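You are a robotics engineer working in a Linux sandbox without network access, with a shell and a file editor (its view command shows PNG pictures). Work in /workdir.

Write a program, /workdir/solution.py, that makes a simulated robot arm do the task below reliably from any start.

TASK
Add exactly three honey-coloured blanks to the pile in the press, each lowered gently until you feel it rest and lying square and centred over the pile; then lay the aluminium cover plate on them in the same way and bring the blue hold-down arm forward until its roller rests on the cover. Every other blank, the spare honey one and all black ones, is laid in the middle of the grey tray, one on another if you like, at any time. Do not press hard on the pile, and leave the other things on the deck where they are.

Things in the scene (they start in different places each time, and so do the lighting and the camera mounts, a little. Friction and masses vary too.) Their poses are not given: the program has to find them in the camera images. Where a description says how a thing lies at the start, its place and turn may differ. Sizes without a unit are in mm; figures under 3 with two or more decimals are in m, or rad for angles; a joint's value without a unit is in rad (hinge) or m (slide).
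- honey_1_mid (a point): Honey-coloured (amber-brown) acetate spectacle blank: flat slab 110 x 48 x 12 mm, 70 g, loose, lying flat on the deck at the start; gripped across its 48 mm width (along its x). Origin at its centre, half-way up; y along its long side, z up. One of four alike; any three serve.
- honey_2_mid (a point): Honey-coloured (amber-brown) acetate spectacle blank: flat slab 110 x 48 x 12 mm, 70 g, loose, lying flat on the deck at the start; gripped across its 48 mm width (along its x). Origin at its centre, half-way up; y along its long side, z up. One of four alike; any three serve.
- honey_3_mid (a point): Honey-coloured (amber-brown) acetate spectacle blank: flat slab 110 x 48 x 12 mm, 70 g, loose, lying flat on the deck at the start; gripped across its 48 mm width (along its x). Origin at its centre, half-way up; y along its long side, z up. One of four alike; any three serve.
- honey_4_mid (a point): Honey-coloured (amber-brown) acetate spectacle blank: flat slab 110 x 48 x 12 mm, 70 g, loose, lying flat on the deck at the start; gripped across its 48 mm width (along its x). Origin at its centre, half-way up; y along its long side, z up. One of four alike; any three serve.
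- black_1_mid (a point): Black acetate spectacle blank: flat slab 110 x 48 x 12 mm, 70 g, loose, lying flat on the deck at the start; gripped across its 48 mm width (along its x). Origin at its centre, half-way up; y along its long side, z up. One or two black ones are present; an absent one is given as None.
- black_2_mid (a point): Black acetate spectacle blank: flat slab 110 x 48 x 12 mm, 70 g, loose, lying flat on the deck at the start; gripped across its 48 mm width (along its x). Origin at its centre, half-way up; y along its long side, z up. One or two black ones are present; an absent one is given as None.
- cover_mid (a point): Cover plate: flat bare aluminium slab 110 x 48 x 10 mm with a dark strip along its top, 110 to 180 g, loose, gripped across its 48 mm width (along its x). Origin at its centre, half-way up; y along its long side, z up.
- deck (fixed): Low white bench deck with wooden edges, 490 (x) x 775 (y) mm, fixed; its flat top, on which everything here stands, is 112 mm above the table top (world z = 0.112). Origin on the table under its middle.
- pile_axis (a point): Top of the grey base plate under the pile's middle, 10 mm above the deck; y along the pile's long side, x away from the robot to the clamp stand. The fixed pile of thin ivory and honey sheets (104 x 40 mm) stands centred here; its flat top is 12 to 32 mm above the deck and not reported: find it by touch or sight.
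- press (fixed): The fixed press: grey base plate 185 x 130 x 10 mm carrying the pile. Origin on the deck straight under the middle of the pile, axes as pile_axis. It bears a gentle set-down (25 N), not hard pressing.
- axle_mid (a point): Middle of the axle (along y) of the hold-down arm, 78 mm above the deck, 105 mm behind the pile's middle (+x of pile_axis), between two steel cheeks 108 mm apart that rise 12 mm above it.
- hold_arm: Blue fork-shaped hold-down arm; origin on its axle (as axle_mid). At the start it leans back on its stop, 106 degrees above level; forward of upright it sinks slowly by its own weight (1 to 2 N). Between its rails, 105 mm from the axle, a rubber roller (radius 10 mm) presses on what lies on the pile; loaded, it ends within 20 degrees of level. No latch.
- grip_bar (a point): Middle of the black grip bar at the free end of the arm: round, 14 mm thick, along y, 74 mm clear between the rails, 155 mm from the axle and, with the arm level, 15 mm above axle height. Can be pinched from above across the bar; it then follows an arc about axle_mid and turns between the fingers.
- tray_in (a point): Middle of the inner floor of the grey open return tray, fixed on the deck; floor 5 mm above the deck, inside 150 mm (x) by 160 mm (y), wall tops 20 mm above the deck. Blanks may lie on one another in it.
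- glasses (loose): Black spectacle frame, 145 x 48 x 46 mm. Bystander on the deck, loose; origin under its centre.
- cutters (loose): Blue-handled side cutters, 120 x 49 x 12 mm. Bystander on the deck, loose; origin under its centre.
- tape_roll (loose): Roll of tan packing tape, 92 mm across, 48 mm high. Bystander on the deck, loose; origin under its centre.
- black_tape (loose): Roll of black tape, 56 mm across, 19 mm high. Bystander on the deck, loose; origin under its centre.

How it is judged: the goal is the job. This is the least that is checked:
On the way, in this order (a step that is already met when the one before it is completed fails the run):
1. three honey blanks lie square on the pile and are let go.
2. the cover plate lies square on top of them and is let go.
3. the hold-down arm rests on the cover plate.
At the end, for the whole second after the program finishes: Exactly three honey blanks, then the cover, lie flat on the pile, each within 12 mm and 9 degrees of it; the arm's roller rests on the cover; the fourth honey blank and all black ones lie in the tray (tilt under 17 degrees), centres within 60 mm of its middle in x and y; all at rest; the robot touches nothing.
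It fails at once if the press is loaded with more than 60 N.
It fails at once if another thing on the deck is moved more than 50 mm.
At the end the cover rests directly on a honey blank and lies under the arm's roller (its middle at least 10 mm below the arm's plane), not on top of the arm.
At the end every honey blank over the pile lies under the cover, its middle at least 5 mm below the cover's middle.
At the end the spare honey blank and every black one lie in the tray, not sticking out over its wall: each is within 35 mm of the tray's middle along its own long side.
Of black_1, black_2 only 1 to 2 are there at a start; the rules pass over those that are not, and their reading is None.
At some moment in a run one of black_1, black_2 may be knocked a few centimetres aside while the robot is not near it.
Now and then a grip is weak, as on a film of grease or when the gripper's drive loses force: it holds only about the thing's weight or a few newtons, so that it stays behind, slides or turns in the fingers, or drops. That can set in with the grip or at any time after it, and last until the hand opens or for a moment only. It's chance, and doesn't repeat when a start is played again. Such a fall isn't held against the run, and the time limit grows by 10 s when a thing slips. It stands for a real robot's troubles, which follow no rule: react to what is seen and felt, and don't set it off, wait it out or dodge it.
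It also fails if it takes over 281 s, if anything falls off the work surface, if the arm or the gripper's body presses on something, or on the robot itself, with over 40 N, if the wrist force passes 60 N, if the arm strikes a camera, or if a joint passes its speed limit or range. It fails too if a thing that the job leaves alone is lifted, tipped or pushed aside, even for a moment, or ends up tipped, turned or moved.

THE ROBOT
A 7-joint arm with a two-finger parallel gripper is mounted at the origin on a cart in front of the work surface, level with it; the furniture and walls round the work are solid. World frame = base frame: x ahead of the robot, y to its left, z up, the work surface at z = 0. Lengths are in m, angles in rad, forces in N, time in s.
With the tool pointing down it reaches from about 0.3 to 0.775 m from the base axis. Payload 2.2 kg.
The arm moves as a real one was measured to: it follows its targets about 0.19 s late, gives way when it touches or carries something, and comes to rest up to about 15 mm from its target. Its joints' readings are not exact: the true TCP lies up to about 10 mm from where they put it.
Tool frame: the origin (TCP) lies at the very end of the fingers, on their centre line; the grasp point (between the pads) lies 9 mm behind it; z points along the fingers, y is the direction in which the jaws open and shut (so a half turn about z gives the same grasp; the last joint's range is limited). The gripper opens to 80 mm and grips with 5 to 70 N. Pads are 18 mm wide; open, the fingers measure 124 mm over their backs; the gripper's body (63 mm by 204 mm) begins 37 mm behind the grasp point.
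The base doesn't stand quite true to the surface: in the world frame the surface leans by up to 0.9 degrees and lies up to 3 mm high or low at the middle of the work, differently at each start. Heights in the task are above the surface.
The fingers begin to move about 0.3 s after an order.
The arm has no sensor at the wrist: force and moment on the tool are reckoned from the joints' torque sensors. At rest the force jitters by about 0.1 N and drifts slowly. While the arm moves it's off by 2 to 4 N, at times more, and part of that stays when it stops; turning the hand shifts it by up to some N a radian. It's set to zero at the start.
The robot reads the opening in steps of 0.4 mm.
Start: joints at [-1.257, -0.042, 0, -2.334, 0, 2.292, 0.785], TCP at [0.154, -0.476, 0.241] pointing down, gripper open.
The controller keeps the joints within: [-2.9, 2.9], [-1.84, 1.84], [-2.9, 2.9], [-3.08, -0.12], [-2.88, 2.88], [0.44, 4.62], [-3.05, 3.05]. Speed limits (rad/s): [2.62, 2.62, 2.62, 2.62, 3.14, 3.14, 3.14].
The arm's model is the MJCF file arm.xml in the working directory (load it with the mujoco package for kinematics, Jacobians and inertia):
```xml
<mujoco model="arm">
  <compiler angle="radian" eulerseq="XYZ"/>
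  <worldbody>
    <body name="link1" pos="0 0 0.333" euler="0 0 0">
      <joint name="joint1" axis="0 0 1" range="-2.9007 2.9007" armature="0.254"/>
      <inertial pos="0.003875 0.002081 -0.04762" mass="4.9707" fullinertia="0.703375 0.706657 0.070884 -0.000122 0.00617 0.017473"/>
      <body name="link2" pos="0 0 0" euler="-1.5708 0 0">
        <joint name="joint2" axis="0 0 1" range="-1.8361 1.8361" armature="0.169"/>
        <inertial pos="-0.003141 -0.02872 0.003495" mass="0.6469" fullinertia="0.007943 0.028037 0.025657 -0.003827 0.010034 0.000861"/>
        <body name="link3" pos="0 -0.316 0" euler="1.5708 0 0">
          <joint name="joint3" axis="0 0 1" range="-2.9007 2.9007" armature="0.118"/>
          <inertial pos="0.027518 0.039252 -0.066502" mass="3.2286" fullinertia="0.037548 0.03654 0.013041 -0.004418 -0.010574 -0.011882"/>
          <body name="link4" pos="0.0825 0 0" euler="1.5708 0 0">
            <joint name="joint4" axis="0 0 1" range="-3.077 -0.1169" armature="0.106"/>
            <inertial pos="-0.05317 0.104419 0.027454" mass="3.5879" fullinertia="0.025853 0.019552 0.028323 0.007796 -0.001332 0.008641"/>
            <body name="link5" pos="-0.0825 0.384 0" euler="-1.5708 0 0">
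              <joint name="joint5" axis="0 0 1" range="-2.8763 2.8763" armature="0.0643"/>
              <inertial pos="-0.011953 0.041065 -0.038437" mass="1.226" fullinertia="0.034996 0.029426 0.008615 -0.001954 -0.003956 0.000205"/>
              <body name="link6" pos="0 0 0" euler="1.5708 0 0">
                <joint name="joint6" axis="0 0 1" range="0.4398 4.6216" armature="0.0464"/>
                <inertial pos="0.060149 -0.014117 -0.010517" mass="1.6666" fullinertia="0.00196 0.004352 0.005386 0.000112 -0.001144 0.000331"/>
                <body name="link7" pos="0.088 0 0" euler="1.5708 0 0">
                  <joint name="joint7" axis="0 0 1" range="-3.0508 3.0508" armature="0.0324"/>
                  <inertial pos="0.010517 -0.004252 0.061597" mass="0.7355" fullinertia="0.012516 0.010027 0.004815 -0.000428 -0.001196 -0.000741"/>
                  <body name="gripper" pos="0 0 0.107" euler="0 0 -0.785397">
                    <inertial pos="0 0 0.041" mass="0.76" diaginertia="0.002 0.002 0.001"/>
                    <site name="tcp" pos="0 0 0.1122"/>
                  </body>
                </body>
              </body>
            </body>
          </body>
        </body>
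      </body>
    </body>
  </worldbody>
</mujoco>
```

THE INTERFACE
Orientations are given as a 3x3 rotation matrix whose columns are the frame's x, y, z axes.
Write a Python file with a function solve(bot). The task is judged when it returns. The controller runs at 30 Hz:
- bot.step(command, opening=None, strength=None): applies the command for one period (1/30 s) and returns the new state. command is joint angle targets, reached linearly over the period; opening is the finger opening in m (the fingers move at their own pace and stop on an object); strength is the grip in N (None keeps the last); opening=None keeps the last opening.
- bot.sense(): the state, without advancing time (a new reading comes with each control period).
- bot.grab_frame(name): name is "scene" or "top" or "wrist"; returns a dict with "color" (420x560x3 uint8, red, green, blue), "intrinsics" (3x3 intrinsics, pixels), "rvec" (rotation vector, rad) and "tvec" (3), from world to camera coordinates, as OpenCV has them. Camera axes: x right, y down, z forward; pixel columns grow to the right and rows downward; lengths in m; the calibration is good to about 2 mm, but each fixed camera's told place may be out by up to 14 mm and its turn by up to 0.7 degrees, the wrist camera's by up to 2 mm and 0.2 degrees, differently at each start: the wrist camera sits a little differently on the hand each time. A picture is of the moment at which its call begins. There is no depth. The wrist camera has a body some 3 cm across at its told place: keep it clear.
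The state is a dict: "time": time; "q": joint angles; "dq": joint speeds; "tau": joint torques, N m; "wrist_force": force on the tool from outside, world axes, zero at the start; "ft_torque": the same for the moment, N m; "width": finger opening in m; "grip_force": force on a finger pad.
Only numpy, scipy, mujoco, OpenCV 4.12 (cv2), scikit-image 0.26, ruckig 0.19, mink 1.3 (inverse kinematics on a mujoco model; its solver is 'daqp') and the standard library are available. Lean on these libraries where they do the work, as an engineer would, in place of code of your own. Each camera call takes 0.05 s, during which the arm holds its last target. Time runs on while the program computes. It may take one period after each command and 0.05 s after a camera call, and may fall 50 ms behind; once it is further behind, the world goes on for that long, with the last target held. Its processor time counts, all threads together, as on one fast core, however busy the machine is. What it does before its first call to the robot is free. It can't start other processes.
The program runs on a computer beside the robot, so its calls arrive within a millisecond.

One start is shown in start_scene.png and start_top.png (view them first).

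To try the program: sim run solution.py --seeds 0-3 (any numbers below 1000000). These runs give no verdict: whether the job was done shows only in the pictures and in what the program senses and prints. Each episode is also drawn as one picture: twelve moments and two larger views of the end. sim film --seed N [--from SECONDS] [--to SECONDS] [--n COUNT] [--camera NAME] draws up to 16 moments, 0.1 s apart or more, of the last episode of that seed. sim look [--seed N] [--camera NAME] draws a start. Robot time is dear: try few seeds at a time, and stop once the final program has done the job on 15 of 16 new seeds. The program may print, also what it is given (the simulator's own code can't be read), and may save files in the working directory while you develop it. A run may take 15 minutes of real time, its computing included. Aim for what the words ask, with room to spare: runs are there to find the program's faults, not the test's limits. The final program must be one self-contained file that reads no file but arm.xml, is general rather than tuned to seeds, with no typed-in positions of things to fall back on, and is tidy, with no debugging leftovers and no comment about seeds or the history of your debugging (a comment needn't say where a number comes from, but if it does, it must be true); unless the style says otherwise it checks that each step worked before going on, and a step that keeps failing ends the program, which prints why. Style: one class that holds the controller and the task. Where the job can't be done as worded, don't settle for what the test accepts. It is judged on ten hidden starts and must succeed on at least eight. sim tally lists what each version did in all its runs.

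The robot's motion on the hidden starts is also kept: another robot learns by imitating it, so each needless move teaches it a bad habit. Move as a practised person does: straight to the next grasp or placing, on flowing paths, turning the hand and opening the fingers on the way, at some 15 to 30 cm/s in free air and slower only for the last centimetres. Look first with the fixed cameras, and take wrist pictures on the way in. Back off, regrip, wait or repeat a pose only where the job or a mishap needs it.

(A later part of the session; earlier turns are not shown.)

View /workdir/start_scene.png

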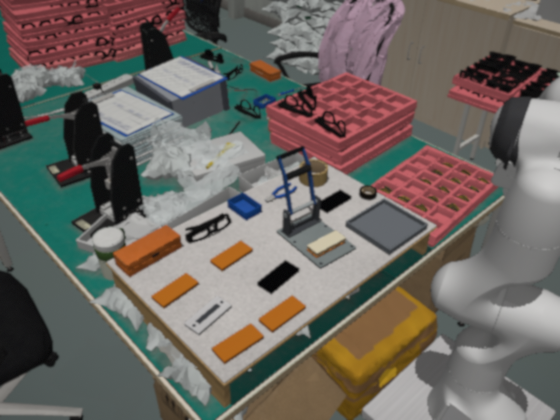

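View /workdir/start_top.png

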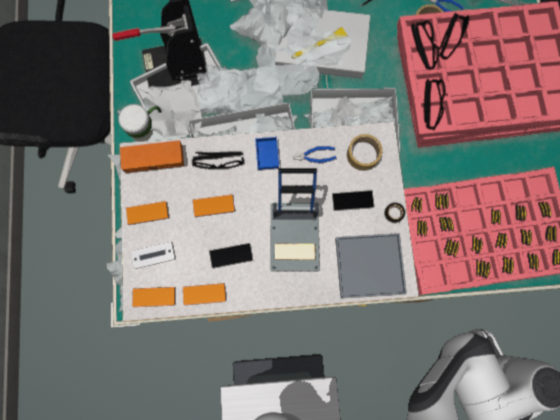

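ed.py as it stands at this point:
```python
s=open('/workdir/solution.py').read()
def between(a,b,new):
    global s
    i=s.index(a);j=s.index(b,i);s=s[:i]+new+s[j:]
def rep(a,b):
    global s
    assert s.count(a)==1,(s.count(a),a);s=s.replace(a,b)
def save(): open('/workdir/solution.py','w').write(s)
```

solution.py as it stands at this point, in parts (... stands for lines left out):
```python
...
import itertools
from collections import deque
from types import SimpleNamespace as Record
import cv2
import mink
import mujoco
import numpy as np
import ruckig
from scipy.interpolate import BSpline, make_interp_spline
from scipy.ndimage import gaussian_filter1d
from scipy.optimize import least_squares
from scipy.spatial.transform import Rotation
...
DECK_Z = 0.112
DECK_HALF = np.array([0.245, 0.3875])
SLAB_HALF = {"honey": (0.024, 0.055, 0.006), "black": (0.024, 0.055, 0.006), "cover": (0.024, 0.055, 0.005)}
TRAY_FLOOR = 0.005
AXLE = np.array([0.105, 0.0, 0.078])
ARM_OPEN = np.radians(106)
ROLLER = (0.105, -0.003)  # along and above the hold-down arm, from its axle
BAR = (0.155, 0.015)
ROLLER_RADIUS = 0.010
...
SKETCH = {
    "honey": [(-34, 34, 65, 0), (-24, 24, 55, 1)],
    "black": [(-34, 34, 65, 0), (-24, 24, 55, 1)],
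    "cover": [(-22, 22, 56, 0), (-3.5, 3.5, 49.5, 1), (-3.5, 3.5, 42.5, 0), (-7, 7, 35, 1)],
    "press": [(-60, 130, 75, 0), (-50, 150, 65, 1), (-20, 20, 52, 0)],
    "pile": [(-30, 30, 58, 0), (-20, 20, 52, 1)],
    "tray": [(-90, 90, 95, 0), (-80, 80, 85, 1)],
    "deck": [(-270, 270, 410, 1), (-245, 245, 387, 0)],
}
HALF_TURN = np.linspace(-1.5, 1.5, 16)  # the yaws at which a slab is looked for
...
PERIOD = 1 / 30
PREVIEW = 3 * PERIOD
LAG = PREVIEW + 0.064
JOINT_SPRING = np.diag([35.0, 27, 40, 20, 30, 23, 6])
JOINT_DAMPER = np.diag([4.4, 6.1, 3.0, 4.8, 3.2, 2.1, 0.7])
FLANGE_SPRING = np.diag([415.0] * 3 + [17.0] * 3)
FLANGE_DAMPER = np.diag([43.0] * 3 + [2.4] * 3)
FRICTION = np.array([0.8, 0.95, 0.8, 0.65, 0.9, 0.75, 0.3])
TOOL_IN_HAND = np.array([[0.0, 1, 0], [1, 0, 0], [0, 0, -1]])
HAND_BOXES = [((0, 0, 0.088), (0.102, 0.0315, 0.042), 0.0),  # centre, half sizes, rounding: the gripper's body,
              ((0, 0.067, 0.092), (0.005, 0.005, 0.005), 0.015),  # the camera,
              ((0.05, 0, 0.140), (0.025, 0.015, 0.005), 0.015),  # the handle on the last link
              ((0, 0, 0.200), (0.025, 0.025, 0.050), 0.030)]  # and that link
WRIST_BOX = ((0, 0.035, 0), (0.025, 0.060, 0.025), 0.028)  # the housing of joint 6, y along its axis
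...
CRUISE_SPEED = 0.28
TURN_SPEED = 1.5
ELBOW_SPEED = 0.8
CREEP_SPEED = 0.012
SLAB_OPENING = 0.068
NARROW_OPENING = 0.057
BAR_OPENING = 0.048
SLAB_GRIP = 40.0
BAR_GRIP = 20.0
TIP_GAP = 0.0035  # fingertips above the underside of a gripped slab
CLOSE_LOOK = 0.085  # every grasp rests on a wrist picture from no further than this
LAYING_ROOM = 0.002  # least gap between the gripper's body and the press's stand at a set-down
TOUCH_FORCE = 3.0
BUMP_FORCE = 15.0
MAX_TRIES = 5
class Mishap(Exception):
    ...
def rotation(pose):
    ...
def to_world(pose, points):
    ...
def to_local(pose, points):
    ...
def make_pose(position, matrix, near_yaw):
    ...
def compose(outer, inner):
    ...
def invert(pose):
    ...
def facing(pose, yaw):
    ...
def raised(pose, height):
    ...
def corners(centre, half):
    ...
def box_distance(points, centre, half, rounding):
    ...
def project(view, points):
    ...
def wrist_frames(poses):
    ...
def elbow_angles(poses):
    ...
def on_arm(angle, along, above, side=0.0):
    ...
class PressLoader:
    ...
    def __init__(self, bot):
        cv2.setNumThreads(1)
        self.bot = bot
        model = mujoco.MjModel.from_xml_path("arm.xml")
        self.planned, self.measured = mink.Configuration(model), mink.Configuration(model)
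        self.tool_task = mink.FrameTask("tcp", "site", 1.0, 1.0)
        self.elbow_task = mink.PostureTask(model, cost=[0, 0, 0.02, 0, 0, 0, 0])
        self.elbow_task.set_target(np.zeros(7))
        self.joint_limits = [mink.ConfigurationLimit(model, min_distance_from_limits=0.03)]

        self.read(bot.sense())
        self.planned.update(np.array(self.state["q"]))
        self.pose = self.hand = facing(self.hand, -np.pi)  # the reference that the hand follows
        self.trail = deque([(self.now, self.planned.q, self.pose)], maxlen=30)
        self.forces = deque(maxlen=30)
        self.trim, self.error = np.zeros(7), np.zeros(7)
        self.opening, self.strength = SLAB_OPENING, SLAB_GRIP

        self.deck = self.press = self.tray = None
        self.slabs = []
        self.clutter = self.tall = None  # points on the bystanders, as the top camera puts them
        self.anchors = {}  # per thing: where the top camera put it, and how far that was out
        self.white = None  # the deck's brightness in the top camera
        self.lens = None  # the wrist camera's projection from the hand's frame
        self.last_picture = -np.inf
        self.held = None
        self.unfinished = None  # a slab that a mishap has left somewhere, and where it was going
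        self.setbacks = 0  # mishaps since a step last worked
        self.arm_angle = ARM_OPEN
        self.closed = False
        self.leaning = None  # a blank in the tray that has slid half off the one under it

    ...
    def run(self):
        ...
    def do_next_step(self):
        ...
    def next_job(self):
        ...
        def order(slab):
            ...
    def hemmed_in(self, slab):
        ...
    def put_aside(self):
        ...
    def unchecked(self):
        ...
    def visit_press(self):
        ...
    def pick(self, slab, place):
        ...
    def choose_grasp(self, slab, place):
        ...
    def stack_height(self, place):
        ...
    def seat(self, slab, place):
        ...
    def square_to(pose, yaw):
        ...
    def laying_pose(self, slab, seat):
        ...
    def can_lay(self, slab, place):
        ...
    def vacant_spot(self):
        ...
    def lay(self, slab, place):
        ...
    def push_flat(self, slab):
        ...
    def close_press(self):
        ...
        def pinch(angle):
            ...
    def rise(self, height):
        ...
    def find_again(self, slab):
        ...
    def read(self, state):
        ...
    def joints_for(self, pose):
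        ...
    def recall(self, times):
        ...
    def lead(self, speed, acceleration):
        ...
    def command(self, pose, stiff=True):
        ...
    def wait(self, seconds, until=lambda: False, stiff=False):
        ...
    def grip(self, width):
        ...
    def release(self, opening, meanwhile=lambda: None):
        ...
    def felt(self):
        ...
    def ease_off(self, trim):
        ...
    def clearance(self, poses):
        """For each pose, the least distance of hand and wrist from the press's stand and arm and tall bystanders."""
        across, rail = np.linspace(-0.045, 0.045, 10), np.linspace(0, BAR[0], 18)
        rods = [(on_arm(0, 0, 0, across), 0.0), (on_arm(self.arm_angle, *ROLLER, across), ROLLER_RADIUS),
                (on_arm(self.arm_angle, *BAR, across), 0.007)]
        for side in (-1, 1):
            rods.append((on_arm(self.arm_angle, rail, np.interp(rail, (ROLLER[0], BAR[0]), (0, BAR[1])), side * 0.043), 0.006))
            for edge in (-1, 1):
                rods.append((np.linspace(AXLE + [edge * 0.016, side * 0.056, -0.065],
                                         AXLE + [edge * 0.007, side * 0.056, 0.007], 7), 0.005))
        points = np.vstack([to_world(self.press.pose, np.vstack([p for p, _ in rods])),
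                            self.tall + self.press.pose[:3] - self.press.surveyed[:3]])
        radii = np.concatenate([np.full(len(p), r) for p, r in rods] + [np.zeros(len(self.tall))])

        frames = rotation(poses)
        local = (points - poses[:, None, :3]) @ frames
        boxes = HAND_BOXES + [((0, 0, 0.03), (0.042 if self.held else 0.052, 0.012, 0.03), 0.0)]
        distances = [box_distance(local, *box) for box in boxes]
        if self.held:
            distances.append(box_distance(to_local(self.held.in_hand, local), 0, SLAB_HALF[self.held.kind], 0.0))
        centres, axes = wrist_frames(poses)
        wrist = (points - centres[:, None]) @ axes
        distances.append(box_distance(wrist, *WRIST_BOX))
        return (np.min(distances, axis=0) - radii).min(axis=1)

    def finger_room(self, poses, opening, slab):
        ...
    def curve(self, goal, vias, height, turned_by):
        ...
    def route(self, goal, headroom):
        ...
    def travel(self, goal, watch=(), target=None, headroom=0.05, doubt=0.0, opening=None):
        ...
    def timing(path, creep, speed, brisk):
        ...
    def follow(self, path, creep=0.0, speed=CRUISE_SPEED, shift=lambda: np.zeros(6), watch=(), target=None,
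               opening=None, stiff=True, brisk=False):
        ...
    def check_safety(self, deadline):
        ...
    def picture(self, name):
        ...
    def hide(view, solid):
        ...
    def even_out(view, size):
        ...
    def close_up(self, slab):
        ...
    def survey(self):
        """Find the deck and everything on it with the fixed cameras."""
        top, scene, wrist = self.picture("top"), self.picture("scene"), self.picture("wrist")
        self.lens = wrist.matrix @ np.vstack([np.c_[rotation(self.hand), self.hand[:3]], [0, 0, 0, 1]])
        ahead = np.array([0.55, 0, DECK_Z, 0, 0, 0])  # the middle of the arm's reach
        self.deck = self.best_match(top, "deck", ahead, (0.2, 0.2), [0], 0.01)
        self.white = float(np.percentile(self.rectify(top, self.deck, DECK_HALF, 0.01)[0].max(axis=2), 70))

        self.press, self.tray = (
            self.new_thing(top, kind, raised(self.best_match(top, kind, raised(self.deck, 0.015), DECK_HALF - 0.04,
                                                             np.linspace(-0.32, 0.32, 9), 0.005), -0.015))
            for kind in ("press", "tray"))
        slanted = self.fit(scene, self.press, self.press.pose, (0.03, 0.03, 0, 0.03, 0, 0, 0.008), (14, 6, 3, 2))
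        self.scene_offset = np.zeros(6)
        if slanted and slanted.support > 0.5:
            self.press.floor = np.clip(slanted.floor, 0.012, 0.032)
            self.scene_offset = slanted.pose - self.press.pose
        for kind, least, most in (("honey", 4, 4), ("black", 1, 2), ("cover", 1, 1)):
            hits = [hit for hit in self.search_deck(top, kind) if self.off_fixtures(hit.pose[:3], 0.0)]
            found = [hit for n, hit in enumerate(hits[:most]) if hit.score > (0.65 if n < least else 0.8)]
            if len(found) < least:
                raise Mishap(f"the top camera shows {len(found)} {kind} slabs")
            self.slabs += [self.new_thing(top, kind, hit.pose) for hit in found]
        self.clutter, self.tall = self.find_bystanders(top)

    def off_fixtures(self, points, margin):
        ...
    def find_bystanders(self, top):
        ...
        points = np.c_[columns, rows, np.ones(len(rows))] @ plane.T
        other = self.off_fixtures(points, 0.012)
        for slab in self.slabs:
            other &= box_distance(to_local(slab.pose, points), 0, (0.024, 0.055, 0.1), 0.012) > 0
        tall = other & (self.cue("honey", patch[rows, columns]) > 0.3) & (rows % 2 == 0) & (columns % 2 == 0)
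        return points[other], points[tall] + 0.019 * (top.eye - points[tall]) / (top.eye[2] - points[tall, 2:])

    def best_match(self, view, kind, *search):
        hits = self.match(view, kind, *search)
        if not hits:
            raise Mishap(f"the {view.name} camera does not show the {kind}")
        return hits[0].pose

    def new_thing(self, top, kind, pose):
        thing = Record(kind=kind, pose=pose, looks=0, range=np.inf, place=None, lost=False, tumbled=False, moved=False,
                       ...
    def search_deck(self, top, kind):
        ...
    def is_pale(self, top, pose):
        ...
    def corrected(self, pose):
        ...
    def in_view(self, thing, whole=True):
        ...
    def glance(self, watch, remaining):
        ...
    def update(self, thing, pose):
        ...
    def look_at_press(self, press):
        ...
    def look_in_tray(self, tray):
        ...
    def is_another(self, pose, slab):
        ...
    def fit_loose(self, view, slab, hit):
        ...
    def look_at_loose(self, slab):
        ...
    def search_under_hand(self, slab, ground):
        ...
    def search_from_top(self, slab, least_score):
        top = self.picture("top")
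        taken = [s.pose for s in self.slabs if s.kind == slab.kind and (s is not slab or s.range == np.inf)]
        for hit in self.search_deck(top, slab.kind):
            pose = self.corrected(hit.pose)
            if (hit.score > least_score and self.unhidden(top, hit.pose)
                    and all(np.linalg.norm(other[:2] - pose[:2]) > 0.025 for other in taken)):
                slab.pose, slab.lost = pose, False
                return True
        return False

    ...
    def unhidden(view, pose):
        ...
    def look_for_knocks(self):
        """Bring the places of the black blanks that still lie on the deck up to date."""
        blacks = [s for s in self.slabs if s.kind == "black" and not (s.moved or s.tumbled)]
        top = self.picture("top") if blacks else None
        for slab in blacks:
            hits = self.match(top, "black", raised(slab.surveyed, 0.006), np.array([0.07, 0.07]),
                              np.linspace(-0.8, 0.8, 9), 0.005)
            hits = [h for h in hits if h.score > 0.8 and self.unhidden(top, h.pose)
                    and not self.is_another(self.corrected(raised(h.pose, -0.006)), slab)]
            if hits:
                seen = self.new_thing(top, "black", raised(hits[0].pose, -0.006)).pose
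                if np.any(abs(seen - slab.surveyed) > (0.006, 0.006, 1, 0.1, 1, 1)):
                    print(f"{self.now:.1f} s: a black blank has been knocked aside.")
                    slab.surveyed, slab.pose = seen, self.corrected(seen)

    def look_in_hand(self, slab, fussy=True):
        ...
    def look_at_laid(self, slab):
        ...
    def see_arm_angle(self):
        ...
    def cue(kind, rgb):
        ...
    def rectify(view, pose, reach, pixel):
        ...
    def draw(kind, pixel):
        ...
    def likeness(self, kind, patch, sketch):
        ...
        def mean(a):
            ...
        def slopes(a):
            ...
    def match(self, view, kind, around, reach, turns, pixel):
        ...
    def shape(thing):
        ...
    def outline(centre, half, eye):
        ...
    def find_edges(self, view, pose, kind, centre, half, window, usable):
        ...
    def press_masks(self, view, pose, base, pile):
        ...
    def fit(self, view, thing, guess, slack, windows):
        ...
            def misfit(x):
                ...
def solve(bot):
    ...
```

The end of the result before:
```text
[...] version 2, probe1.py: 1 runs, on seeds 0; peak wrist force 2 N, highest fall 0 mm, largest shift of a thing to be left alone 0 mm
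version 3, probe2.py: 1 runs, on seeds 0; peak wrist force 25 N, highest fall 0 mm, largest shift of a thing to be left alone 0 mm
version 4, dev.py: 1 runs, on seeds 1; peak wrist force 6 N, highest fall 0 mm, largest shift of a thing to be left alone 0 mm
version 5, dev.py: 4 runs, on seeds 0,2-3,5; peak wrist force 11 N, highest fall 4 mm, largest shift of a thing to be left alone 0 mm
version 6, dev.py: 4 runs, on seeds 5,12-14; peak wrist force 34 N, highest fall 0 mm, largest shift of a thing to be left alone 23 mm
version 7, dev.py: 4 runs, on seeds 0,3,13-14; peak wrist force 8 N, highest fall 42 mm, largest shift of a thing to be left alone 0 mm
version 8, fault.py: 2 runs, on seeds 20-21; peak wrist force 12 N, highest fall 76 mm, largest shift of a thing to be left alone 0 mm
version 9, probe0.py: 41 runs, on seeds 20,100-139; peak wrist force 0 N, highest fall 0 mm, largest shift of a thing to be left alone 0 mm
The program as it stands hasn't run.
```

```bash
cd /workdir && cat > e.py <<'EOF'
from ed import *
rep("""        self.white = None  # the deck's brightness in the top camera
""","""        self.scene_offset = np.zeros(6)  # where the scene camera puts the press, less where the top camera does
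        self.white = None  # the deck's brightness in the top camera
""")
rep("""        self.scene_offset = np.zeros(6)
        if slanted""","""        if slanted""")
rep("""        self.press, self.tray = (
            self.new_thing(top, kind, raised(self.best_match(top, kind, raised(self.deck, 0.015), DECK_HALF - 0.04,
                                                             np.linspace(-0.32, 0.32, 9), 0.005), -0.015))
            for kind in ("press", "tray"))
""","""        search = raised(self.deck, 0.015), DECK_HALF - 0.04, np.linspace(-0.32, 0.32, 9), 0.005
        self.press = self.new_thing(top, "press", raised(self.best_match(top, "press", *search), -0.015))
        self.tray = self.new_thing(top, "tray", raised(self.best_match(top, "tray", *search), -0.015))
""")
rep("""        hits = self.match(view, kind, *search)
        if not hits:""","""        hits = [hit for hit in self.match(view, kind, *search)
                if not self.press or abs(to_local(self.press.pose, hit.pose[:3])[1]) > 0.12]
        if not hits:""")
rep("""    def best_match(self, view, kind, *search):
""","""    def best_match(self, view, kind, *search):
        \"\"\"The likeliest pose of a fixed thing; once the press is found, only to either side of it.\"\"\"
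""")
rep("""        top = self.picture("top")
        taken = [""","""        top = self.picture("top")
        least_score = 0.82 if slab.kind == "cover" else least_score  # a spectacle frame looks somewhat like its strip
        taken = [""")
rep("""            rods.append((on_arm(self.arm_angle, rail, np.interp(rail, (ROLLER[0], BAR[0]), (0, BAR[1])), side * 0.043), 0.006))
""","""            rods.append((on_arm(self.arm_angle, rail, crank, side * 0.043), 0.006))
""")
rep("""        across, rail = np.linspace(-0.045, 0.045, 10), np.linspace(0, BAR[0], 18)
""","""        across, rail = np.linspace(-0.045, 0.045, 10), np.linspace(0, BAR[0], 18)
        crank = np.interp(rail, (ROLLER[0], BAR[0]), (0, BAR[1]))
""")
save()
EOF
python e.py; awk 'length>120{print FNR": "$0}' solution.py; cat t8.py | head -40; tail -5 solution.py
```

```text
588:         paths = [self.curve(goal, to_world(self.press.pose, d)[:, :2] if d else [], lowest + extra, 0.65 if unseen else 1)
912:         return any(s is not slab and s.kind == slab.kind and np.all(abs(to_local(s.pose, pose[:3])) < (0.015, 0.02, 0.008))
import pickle,glob,numpy as np,solution as S,cv2,time
from off import Bot
ims=[];T=[];tr=[]
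for p in sorted(glob.glob('data/s*.pkl')):
    d=pickle.load(open(p,'rb'));L=S.PressLoader(Bot(d));t=time.process_time();L.survey();T.append(time.process_time()-t);top=L.picture('top')
    h=[h for h in L.search_deck(top,'cover') if L.off_fixtures(h.pose[:3],0)]
    g=L.match(top,'tray',S.raised(L.deck,.015),S.DECK_HALF-.04,np.linspace(-.32,.32,9),.005)
    o=[x for x in g[1:] if np.linalg.norm(x.pose[:2]-g[0].pose[:2])>.03]
    if o: tr.append((round(float(g[0].score),2),round(float(o[0].score),2),(S.to_local(L.press.pose,o[0].pose[:3])[:2]).round(2)))
    o=[x for x in h[1:] if np.linalg.norm(x.pose[:2]-h[0].pose[:2])>.02]
    if o and h[0].score-o[0].score<.2:
        im=np.hstack([L.rectify(top,x.pose,(.05,.08),.0007)[0] for x in(h[0],o[0])]).copy();cv2.putText(im,'%.2f %.2f'%(h[0].score,o[0].score),(3,15),0,.5,(255,0,0),2);ims.append(im)
print(np.mean(T),sorted(tr,key=lambda x:x[0]-x[1])[:8]);ims+=[0*ims[0]]*(-len(ims)%6);cv2.imwrite('pics/a.png',np.vstack([np.hstack(ims[i:i+6]) for i in range(0,len(ims),6)])[:,:,::-1])
        return Record(pose=values[:6], floor=values[6], support=np.mean(found & (abs(misfit(change)) < tolerance)))


def solve(bot):
    PressLoader(bot).run()
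```

```bash
cd /workdir && cat > e.py <<'EOF'
from ed import *
rep("""                if not self.press or abs(to_local(self.press.pose, hit.pose[:3])[1]) > 0.12]""",
"""                if not self.press or np.any(abs(to_local(self.press.pose, hit.pose[:3])[:2] - (0.04, 0)) > 0.12)]""")
rep("once the press is found, only to either side of it.","once the press is found, only beside it.")
rep("""        paths = [self.curve(goal, to_world(self.press.pose, d)[:, :2] if d else [], lowest + extra, 0.65 if unseen else 1)
                 for d, extra in itertools.product(detours, (0, 0.03))]
""","""        vias = [to_world(self.press.pose, detour)[:, :2] if detour else [] for detour in detours]
        paths = [self.curve(goal, via, lowest + extra, 0.65 if unseen else 1)
                 for via, extra in itertools.product(vias, (0, 0.03))]
""")
rep("""        return any(s is not slab and s.kind == slab.kind and np.all(abs(to_local(s.pose, pose[:3])) < (0.015, 0.02, 0.008))
                   and abs(facing(pose, s.pose[3])[3] - s.pose[3]) < 0.2 for s in self.slabs)
""","""        return any(np.all(abs(to_local(s.pose, pose[:3])) < (0.015, 0.02, 0.008))
                   and abs(facing(pose, s.pose[3])[3] - s.pose[3]) < 0.2
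                   for s in self.slabs if s is not slab and s.kind == slab.kind)
""")
save()
EOF
python e.py; awk 'length>120{print FNR": "$0}' solution.py; python t8.py; python mkdev.py; time sim run dev.py --seeds 20,30,31,32
```

```text
0.444320614207547 [(0.73, 0.56, array([0.03, 0.02])), (0.75, 0.58, array([ 0.03, -0.02])), (0.79, 0.61, array([0.03, 0.02])), (0.75, 0.54, array([ 0.03, -0.02])), (0.8, 0.54, array([0.03, 0.02])), (0.83, 0.57, array([ 0.03, -0.02])), (0.79, 0.52, array([0.03, 0.02])), (0.85, 0.58, array([0.17, 0.03]))]
seed 20: ran (61.78 s, 0.53 s of it while the program computed)
  peaks (forces smoothed over 0.04 s; joint_speed as a share of its limit): {'wrist_N': 6.99, 'joint_speed': 0.32}
  printed:
    45.3 s: the cover slab slipped out of the fingers.
    Done after 60 s.
    r26922118 t+4.4 t-0.4 p+2.5 p+0.6 p+0.2 p+2.0 touch 2.9/4.5 w13.3 arm 8.5 want 4.5 | err [5.5 5.8 5.5]
    weak [(44.6, 7.5)]
    laid: [1.3 0.9 0.1] [ 1.1 -1.8  0.4] [ 0.9 -2.4  0.1] [ 1.1  2.2 -0.2] [ 1.   0.1 -0. ] [ 1.  -0.   0.2]
seed 30: ran (65.35 s, 0.6 s of it while the program computed)
  peaks (forces smoothed over 0.04 s; joint_speed as a share of its limit): {'wrist_N': 12.47, 'joint_speed': 0.35}
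  printed:
    13.0 s: a finger met something beside the honey slab.
    17.5 s: the honey slab slipped out of the fingers.
    40.4 s: a finger met something beside the honey slab.
    Done after 64 s.
    r26959458 t+0.7 t-2.0 p-0.3 p+2.0 p-0.8 p+2.0 touch -0.1/2.8 w12.1 arm 3.5 want 2.8 | err [5.3 4.2 8.4]
    weak [(16.7, 2.1), (22.7, 16.8)]
    laid: [ 1.5 -0.3 -0. ] [ 1.4 -0.4  0.2] [ 1.4 -0.1  0.2] [1.2 0.1 0.3] [ 1.2 -1.  -0.1] [ 1.2  0.9 -0.2]
seed 31: ran (60.47 s, 0.37 s of it while the program computed)
  peaks (forces smoothed over 0.04 s; joint_speed as a share of its limit): {'wrist_N': 10.24, 'joint_speed': 0.32}
  printed:
    28.7 s: the honey slab slipped out of the fingers.
    Done after 59 s.
    r26925210 t-3.3 t+1.8 p+5.2 p-0.5 p+0.2 p-0.5 touch 5.3/5.2 w13.3 arm 11.5 want 5.2 | err [5.6 4.  6.2]
    weak [(21.4, 13.7), (27.9, 3.6)]
    laid: [ 2.8 -0.1 -0.3] [ 2.7 -0.3 -0.1] [ 2.6 -0.9  0. ] [2.4 1.6 0.1] [ 2.2 -0.2 -0.1] [ 1.9 -0.3  0.1]
seed 32: ran (66.87 s, 0.62 s of it while the program computed)
  peaks (forces smoothed over 0.04 s; joint_speed as a share of its limit): {'wrist_N': 7.98, 'joint_speed': 0.39}
  printed:
    10.4 s: the black slab does not lie square in the tray.
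    26.2 s: a finger met something beside the honey slab.
    Done after 65 s.
    r26966405 t+0.0 t+7.5 t-0.4 p+2.3 p+0.3 p-0.7 p+1.1 arm 8.5 want 9.6 | err [ 4.5  4.1 14.3]
    weak []
    laid: [1.9 2.  0.2] [ 0.7 -0.5  0.1] [ 1.5  0.  -0.3] [ 1.6 -0.3  0. ] [ 0.7  0.4 -0.1] [-1.9  0.5  0.2]
seed 20 drawn, picture: /workdir/pics/film_74_20.png
seed 30 drawn, picture: /workdir/pics/film_74_30.png
seed 31 drawn, picture: /workdir/pics/film_74_31.png
seed 32 drawn, picture: /workdir/pics/film_74_32.png
4 run

real	2m51.940s
user	0m0.041s
sys	0m0.001s
```

```bash
cd /workdir && grep -n "" data/r26959458.txt | sed -n 1,140p | cut -c1-190
```

```bash
cd /workdir && cat data/r26966405.txt | cut -c1-190 | sed -n 1,110p
```

View /workdir/pics/film_74_32.png

```text
1:0.1 PICK black [383.9 307.4 118.   -4.5   0.    0. ] side -0.08 [ 0.   0.  -2.5  0.   0.   0. ] 0.068
2:2.9   see press (array([453. ,  12.7, 106.9,   1.7,   0. ,   0. ]), array([16.3,  4.3, -5.1,  0.4]), '0.81 18.5')
3:3.1   see press (array([453. ,  13.1, 111.4,   0.6,   0. ,   0. ]), array([-0. ,  0.4,  4.4, -1.1]), '1.00 15.3')
4:3.8   see black (array([405. , 316.3, 112. ,  -4.9,   0. ,   0. ]), array([ 5.2,  4.3, -5.4, -0.3]), '0.96 22.0')
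5:4.2   see black (array([404.9, 312.4, 109.9,  -4.8,   0. ,   0. ]), array([-0. , -3.8, -2.2,  0. ]), '0.89 22.0')
6:5.0   touch [-5.4 -3.5 10.8]
7:5.0   err at grip [ 1.  -0.4  0.  -0.  -0.1  0.1]
8:5.6   gripped 47.6 [ 1.2 -0.2  0.2 -0.1 -0.1  0.1]
9:8.1   inhand black (array([ 0.1,  0.4,  3.1, -0.1, -0. , -0.7]), '1.00') [-0.   0.3 -0.5  0.   0.  -0.1]
10:10.1   touch [-0.2  0.8  3.3]
11:10.5 LAID black tray True early 0.7
12:10.5 PICK honey [ 605.5 -230.6  118.2    8.8    0.     0. ] side 0.15 [ 0.   0.  -2.5  0.   0.   0. ] 0.068
13:11.2   laid black (array([ 1.2, -1. ,  0.9, -0.1,  0. ,  0. ]), '1.00')
14:11.6   see honey (array([ 603.5, -241.4,  118.2,    8.9,    0. ,    0. ]), array([ -2. , -10.8,  -0. ,   0.1]), '0.64 22.0')
15:11.6   see honey (array([ 603.5, -241.4,  118.2,    8.9,    0. ,    0. ]), array([ -2. , -10.8,  -0. ,   0.1]), '0.64 22.0')
16:11.8   see honey (array([ 607.3, -243.1,  108.3,    8.5,    0. ,    0. ]), array([  1.9, -12.5,  -9.9,  -0.3]), '0.93 22.0')
17:12.0   see honey (array([ 603.9, -242.9,  113.9,    8.3,    0. ,    0. ]), array([-3.5,  0.2,  5.6, -0.1]), '0.86 22.0')
18:13.0   touch [-9.   2.8 20.9]
19:14.5   see honey (array([ 601.4, -242.9,  121.7,    8. ,    0. ,    0. ]), array([-2.5, -0. ,  7.8, -0.3]), '1.00 22.0')
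20:14.5 PICK honey [ 601.4 -242.9  121.7    8.     0.     0. ] side 0.14 [ 0.   0.  -2.5  0.   0.   0. ] 0.068
21:14.7   see honey (array([ 601.4, -242.9,  121.7,    8. ,    0. ,    0. ]), array([ 0.,  0.,  0., -0.]), '1.00 22.0')
22:15.2   see honey (array([ 601.5, -242.3,  119.5,    8.1,    0. ,    0. ]), array([ 0.1,  0.6, -2.2,  0. ]), '1.00 22.0')
23:16.0   err at grip [-0.1  0.2  1.2  0.2 -0.  -0.1]
24:16.6   gripped 47.6 [-0.1  0.2  1.   0.2 -0.  -0.1]
25:18.8   see honey (array([ 599. , -243.4,  121.3,    7.7,    0. ,    0. ]), array([-2.2, -1.2, -8.9, -0.5]), '1.00 22.0')
26:18.8 PICK honey [ 599.  -243.4  121.3    7.7    0.     0. ] side 0.13 [ 0.   0.  -2.5  0.   0.   0. ] 0.068
27:19.0   see honey (array([ 598.9, -243.3,  121.5,    7.7,    0. ,    0. ]), array([-0.1,  0.1,  0.2, -0. ]), '1.00 22.0')
28:19.5   see honey (array([ 599. , -242.5,  119.6,    7.8,    0. ,    0. ]), array([ 0.1,  0.8, -1.9,  0.1]), '1.00 22.0')
29:20.2   err at grip [-0.  -0.1  1.4 -0.  -0.  -0.1]
30:20.9   gripped 47.6 [-0.  -0.1  1.1 -0.  -0.  -0.1]
31:22.0   inhand honey (array([ 0. ,  1.7,  2.6, -0.1, -0. , -1.1]), '1.00') [0.  0.1 1.1 0.  0.  0.1]
32:24.1   touch [-1.7  1.7  3.6]
33:24.5 LAID honey tray True early -2.0
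34:24.5 PICK honey [507.8 162.8 111.3  -6.3   0.    0. ] side -0.11 [ 0.   0.  -2.5  0.   0.   0. ] 0.068
35:25.1   laid honey (array([ 1.2,  0.9,  3.4, -0.2,  0. ,  0. ]), '0.91')
36:26.1   see press (array([450.6,   7.9, 103.3,   0.9,   0. ,   0. ]), array([-2.4, -5.2, -3.3,  0.3]), '0.92 25.3')
37:26.3   see press (array([451.4,  10.3, 103.1,   0.7,   0. ,   0. ]), array([-0.4, -0.2, -3. , -0.1]), '0.89 27.0')
38:26.6   see honey (array([510.3, 163.1, 110.8,  -6.6,   0. ,   0. ]), array([ 2.5,  0.4, -0.4, -0.2]), '0.98 22.0')
39:26.8   see honey (array([509.3, 162.2, 113.3,  -6.6,   0. ,   0. ]), array([-1. , -0.9,  2.5,  0. ]), '1.00 22.0')
40:27.6   err at grip [ 0.4  0.6  2.1 -0.1 -0.1 -0. ]
41:28.2   gripped 47.6 [ 0.3  0.6  1.9 -0.1 -0.1 -0. ]
42:29.4   inhand honey (array([ 0.1, -0.7,  3.4, -0.1,  0. , -0.7]), '0.86') [-0.  -0.7  0.4  0.   0.   0. ]
43:31.4   touch [-0.1  0.3  3.4]
44:31.7 LAID honey press True early -0.3
45:31.7 PICK honey [399.2 174.4 111.4  -8.4   0.    0. ] side -0.15 [ 0.   0.  -2.5  0.   0.   0. ] 0.068
46:32.4   laid honey (array([ 1.5, -0.3,  4.6, -0. ,  0. ,  0. ]), '1.00')
47:33.0   see honey (array([396. , 175.5, 110.1,  -8.9,   0. ,   0. ]), array([-3.2,  1.1, -1.2, -0.5]), '0.86 22.0')
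48:33.7   touch [-5.5 -2.2  9.2]
49:33.7   err at grip [-0.7  0.5  0.  -0.2 -0.   0. ]
50:34.4   gripped 47.6 [-0.4  0.6  0.1 -0.2 -0.1  0.1]
51:35.5   inhand honey (array([ 0.1, -0.3,  3.3,  0.1,  0. , -0.4]), '1.00') [ 0.  -0.4 -0.6  0.   0.  -0. ]
52:37.0   touch [-1.   0.4  3.1]
53:37.3 LAID honey press True early 2.0
54:37.3 PICK honey [633.6 257.4 112.9  14.2   0.    0. ] side 0.25 [ 0.   0.  -2.5  0.   0.   0. ] 0.068
55:38.0   laid honey (array([ 1.4, -0.4,  2. ,  0.2,  0. ,  0. ]), '1.00')
56:39.1   see honey (array([640.9, 259.8, 105.6,  14.3,   0. ,   0. ]), array([ 7.4,  2.4, -7.4,  0.2]), '0.86 22.0')
57:39.5   see honey (array([638.1, 251. , 109.1,  13.8,   0. ,   0. ]), array([-2.8, -8.8,  3.6, -0.6]), '0.84 22.0')
58:40.4   touch [-2.3 -1.5  6.9]
59:41.8   see honey (array([634.9, 254.4, 118.5,  13.5,   0. ,   0. ]), array([-3.2,  3.5,  9.4, -0.3]), '1.00 22.0')
60:41.8 PICK honey [634.9 254.4 118.5  13.5   0.    0. ] side 0.23 [ 0.   0.  -2.5  0.   0.   0. ] 0.068
61:42.0   see honey (array([634.9, 254.4, 118.5,  13.5,   0. ,   0. ]), array([ 0., -0.,  0., -0.]), '1.00 22.0')
62:42.6   see honey (array([634.6, 255.2, 116.5,  13.5,   0. ,   0. ]), array([-0.4,  0.8, -2. ,  0. ]), '1.00 22.0')
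63:43.4   err at grip [ 0.2 -0.9  1.5  0.1 -0.1 -0. ]
64:44.0   gripped 47.6 [ 0.1 -0.7  1.3  0.1 -0.  -0. ]
65:46.0   inhand honey (array([ 0.1,  2.1,  2.6,  0.1, -0. , -1.3]), '1.00') [ 0.  1.  1. -0.  0.  0.]
66:47.8   touch [-0.5 -0.9  3.9]
67:48.1 LAID honey press True early -0.8
68:48.1 PICK cover [512.4 299.3 111.    9.8   0.    0. ] side 0.17 [ 0.   0.  -1.5  0.   0.   0. ] 0.068
69:48.8   laid honey (array([ 1.4, -0.1,  3. ,  0.2,  0. ,  0. ]), '1.00')
70:49.9   see cover (array([513. , 303.2, 106.6,  10. ,   0. ,   0. ]), array([ 0.6,  3.9, -4.4,  0.2]), '0.85 22.0')
71:50.1   see cover (array([511.9, 302. , 110.9,   9.3,   0. ,   0. ]), array([-1. , -1.2,  4.4, -0.7]), '0.96 22.0')
72:51.1   err at grip [-0.1  0.8  2.9 -0.1 -0.2  0. ]
73:51.8   gripped 47.6 [ 0.6 -0.3  2.6 -0.2 -0.2  0. ]
74:53.5   inhand cover (array([-0. ,  1.1,  2.9,  0.2, -0. , -0.7]), '1.00') [-0.  -0.8 -1.4  0.   0.  -0. ]
75:54.9   touch [-1.1  0.9  3.8]
76:55.2 LAID cover press True early 2.0
77:55.8   laid cover (array([1.2, 0.1, 2.1, 0.3, 0. , 0. ]), '1.00')
78:57.7   err at grip [-0.3  0.4  0.7  0.  -0.   0.1]
79:58.5   gripped 13.3 [-0.3  0.2  0.5  0.  -0.   0.1]
80:62.3   touch [-1.5 -0.7  3.6]
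```

```text
0.1 PICK black [501.5 181.8 118.    4.7   0.    0. ] side 0.08 [ 0.   0.  -2.5  0.   0.   0. ] 0.068
3.0   see press (array([423.7, -10.7, 107.2,  -1.8,   0. ,   0. ]), array([  2.9, -30.2,  -4.8,   0.2]), '0.87 31.0')
3.2   see press (array([423.4, -12.6, 109.2,  -2.3,   0. ,   0. ]), array([-0.3, -1.9,  2. , -0.4]), '0.83 29.8')
3.6   see black (array([504.9, 151.1, 118.8,   4.6,   0. ,   0. ]), array([ 0.7, -0. ,  4.5, -0.1]), '0.79 22.0')
4.1   see black (array([504.5, 150. , 116. ,   4.5,   0. ,   0. ]), array([-0.5, -1.1, -2.8, -0.1]), '1.00 22.0')
4.9   touch [-1.7 -0.4  6.3]
4.9   err at grip [ 0.   1.1  0.  -0.  -0.1  0. ]
5.6   gripped 47.6 [ 0.3  1.2 -0.  -0.  -0.2  0. ]
7.8   inhand black (array([-0.2, -0.1,  5.6, -0.2,  0. , -1.1]), '1.00') [-0.  -1.1 -0.7  0.   0.  -0. ]
9.0   touch [-1.9  0.4  3.2]
9.3 LAID black tray True early 0.0
9.3 PICK honey [ 643.2 -109.4  115.3   22.7    0.     0. ] side 0.40 [  0.  -12.    1.    0.    0.   28.6] 0.068
10.0   laid black (array([ 0.8, -2. ,  8.2, -0.1,  0. ,  0. ]), '1.00')
10.4 PICK black [ 487.1 -229.2  128.     4.4    0.     0. ] side 0.08 [ 0.   0.  -2.5  0.   0.   0. ] 0.068
10.9   see black (array([ 486.3, -231.7,  128. ,    4.2,    0. ,    0. ]), array([-0.8, -2.4,  0. , -0.2]), '1.00 22.0')
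11.5   see black (array([ 485.9, -230.8,  123.2,    4.2,    0. ,    0. ]), array([-0.4,  0.9, -4.8,  0.1]), '1.00 22.0')
12.3   err at grip [ 0.2 -0.8  1.4 -0.2  0.  -0.2]
12.9   gripped 47.6 [ 0.1 -0.8  0.7 -0.1  0.  -0.2]
13.5   inhand black (array([-0.2,  2.9,  5.3, -0.1,  0. , -0.7]), '1.00') [-0.   0.9  1.1  0.  -0.   0.2]
14.7   touch [-0.1  1.7  3. ]
15.1 LAID black tray True early 7.5
15.1 PICK honey [ 643.2 -109.4  115.3   22.7    0.     0. ] side 0.40 [  0.  -12.    1.    0.    0.   28.6] 0.068
15.7   laid black (array([ 0.7,  0.4,  0.6, -0.1,  0. ,  0. ]), '1.00')
16.2   see honey (array([ 639.4, -109.9,  117.7,   23.1,    0. ,    0. ]), array([-3.8, -0.5,  2.4,  0.4]), '0.64 22.0')
16.2   see honey (array([ 639.4, -109.9,  117.7,   23.1,    0. ,    0. ]), array([-3.8, -0.5,  2.4,  0.4]), '0.64 22.0')
16.4   see honey (array([ 642. , -106.5,  108. ,   23. ,    0. ,    0. ]), array([-1.3,  2.9, -7.3,  0.3]), '1.00 22.0')
16.8   see honey (array([ 638.3, -109.6,  112.8,   22.7,    0. ,    0. ]), array([-3.7, -3.1,  4.8, -0.3]), '0.86 22.0')
17.6   err at grip [-0.  -0.8  6.3  0.  -0.  -0. ]
18.3   gripped 47.6 [-0.1 -0.8  6.1  0.   0.  -0. ]
19.6   inhand honey (array([ -0.3,  11. ,  -3. ,   0. ,   0. , -30.3]), '1.00') [  0.    7.7 -12.5  -0.   -0.  -28.6]
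21.3   touch [-0.5  1.7  3.2]
21.7 LAID honey tray True early -0.4
21.7 PICK honey [689.4 106.9 114.7  -0.2   0.    0. ] side -0.00 [  0.  -12.   -0.8   0.    0.  -14.3] 0.068
22.5   laid honey (array([-1.9,  0.5, -3.3,  0.2,  0. ,  0. ]), '1.00')
23.3   see press (array([419.4,  -8.4, 103.7,  -2.4,   0. ,   0. ]), array([-4.1,  3.3, -4.9, -0.3]), '0.87 37.5')
23.5   see press (array([420.3, -10.4, 105.6,  -2.4,   0. ,   0. ]), array([-1.8,  0.2, -2.5, -0.2]), '0.81 35.9')
24.9   see honey (array([702. , 101.4, 110.5,   0.2,   0. ,   0. ]), array([12.3, -5.3, -4.5,  0.5]), '1.00 22.0')
25.2   see honey (array([694.8,  91.4, 111.6,  -0.1,   0. ,   0. ]), array([ -7.2, -10. ,   1.1,  -0.3]), '0.86 22.0')
26.2   touch [-0.9 -1.1  6.1]
27.6   see honey (array([690.8, 104.2, 125.2,  -0.4,   0. ,   0. ]), array([-4. , 12.8, 13.6, -0.3]), '1.00 22.0')
27.6 PICK honey [690.8 104.2 125.2  -0.4   0.    0. ] side -0.01 [  0.  -12.   -0.8   0.    0.  -14.3] 0.068
28.2   see honey (array([690.6, 104.5, 124.3,  -0.4,   0. ,   0. ]), array([-0.2,  0.3, -0.8, -0. ]), '1.00 22.0')
28.4   see honey (array([690.6, 104.6, 121.6,  -0.3,   0. ,   0. ]), array([ 0. ,  0.1, -2.7,  0.1]), '1.00 22.0')
29.2   err at grip [ 0.3  0.7  3.4  0.  -0.2  0. ]
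29.8   gripped 47.6 [ 0.3  0.7  3.3  0.  -0.2  0. ]
32.2   inhand honey (array([-0.1, 12.2,  3.4,  0.2, -0. , 13.4]), '1.00') [-0.  11.6  0.2  0.   0.  14.3]
34.0   touch [-1.1  1.4  3.6]
34.4 LAID honey press True early 2.3
34.4 PICK honey [656.1 246.3 113.5 -22.1   0.    0. ] side -0.39 [ 0.   0.  -0.5  0.   0.   0. ] 0.068
35.0   laid honey (array([1.9, 2. , 1.6, 0.2, 0. , 0. ]), '0.89')
36.6   see honey (array([653.9, 257.5, 118.1, -22.4,   0. ,   0. ]), array([-2.2, 11.2,  4.6, -0.3]), '0.98 22.0')
36.8   see honey (array([652.6, 257.7, 120.2, -22.4,   0. ,   0. ]), array([-1.3,  0.2,  2.1,  0. ]), '1.00 22.0')
37.6   err at grip [ 0.4  0.4  2.   0.  -0.1  0. ]
38.3   gripped 47.6 [ 0.2  0.3  1.   0.  -0.  -0. ]
40.5   inhand honey (array([-0.1, -0.5,  3.4, -0.2,  0. , -0. ]), '1.00') [-0.  -0.6 -1.5 -0.   0.  -0. ]
42.0   touch [-1.1 -0.8  3.8]
42.3 LAID honey press True early 0.3
42.3 PICK honey [544.2 299.4 118.6   5.3   0.    0. ] side 0.09 [ 0.   0.  -2.5  0.   0.   0. ] 0.068
43.1   laid honey (array([ 0.7, -0.5,  1. ,  0.1,  0. ,  0. ]), '1.00')
44.2   see honey (array([545.1, 302.8, 114.7,   5.4,   0. ,   0. ]), array([ 1. ,  3.4, -3.9,  0.1]), '1.00 22.0')
44.4   see honey (array([543.9, 301.8, 117.8,   5.4,   0. ,   0. ]), array([-1.2, -1. ,  3.1, -0.1]), '1.00 22.0')
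45.2   err at grip [-0.   0.7  2.5  0.  -0.1  0.1]
45.9   gripped 47.6 [ 0.4 -0.1  2.3 -0.1 -0.1  0. ]
47.8   inhand honey (array([-0.1,  0.2,  4.4, -0.1, -0. ,  0.9]), '1.00') [-0.  -0.7  0.  -0.   0.  -0.1]
49.6   touch [-1.8  0.2  3.3]
50.0 LAID honey press True early -0.7
50.0 PICK cover [391.7 175.7 117.7 -10.5   0.    0. ] side -0.18 [ 0.   0.  -1.5  0.   0.   0. ] 0.068
50.7   laid honey (array([ 1.5,  0. ,  2. , -0.3,  0. ,  0. ]), '1.00')
51.2   see cover (array([390.3, 174.1, 108.7, -11.4,   0. ,   0. ]), array([-1.4, -1.6, -8.9, -1. ]), '0.76 22.0')
51.5   see cover (array([391.6, 173.2, 115.2, -10.8,   0. ,   0. ]), array([ 1.3, -0.9,  6.5,  0.6]), '0.94 22.0')
52.2   err at grip [-0.5  0.7  1.5  0.1 -0.1 -0. ]
52.9   gripped 47.6 [-0.3  0.7  1.5  0.1 -0.2 -0. ]
54.2   inhand cover (array([-0.3,  0.1,  4.6,  0.1, -0. ,  0.5]), '1.00') [ 0.  -0.6  0.  -0.   0.   0. ]
55.9   touch [-1.   1.2  3.5]
56.3 LAID cover press True early 1.1
56.9   laid cover (array([ 1.6, -0.3,  1.6,  0. ,  0. ,  0. ]), '0.94')
58.7   err at grip [-0.4  0.2  0.7 -0.2 -0.  -0.3]
59.5   gripped 12.9 [-0.3 -0.1  0.6 -0.2 -0.  -0.3]
```

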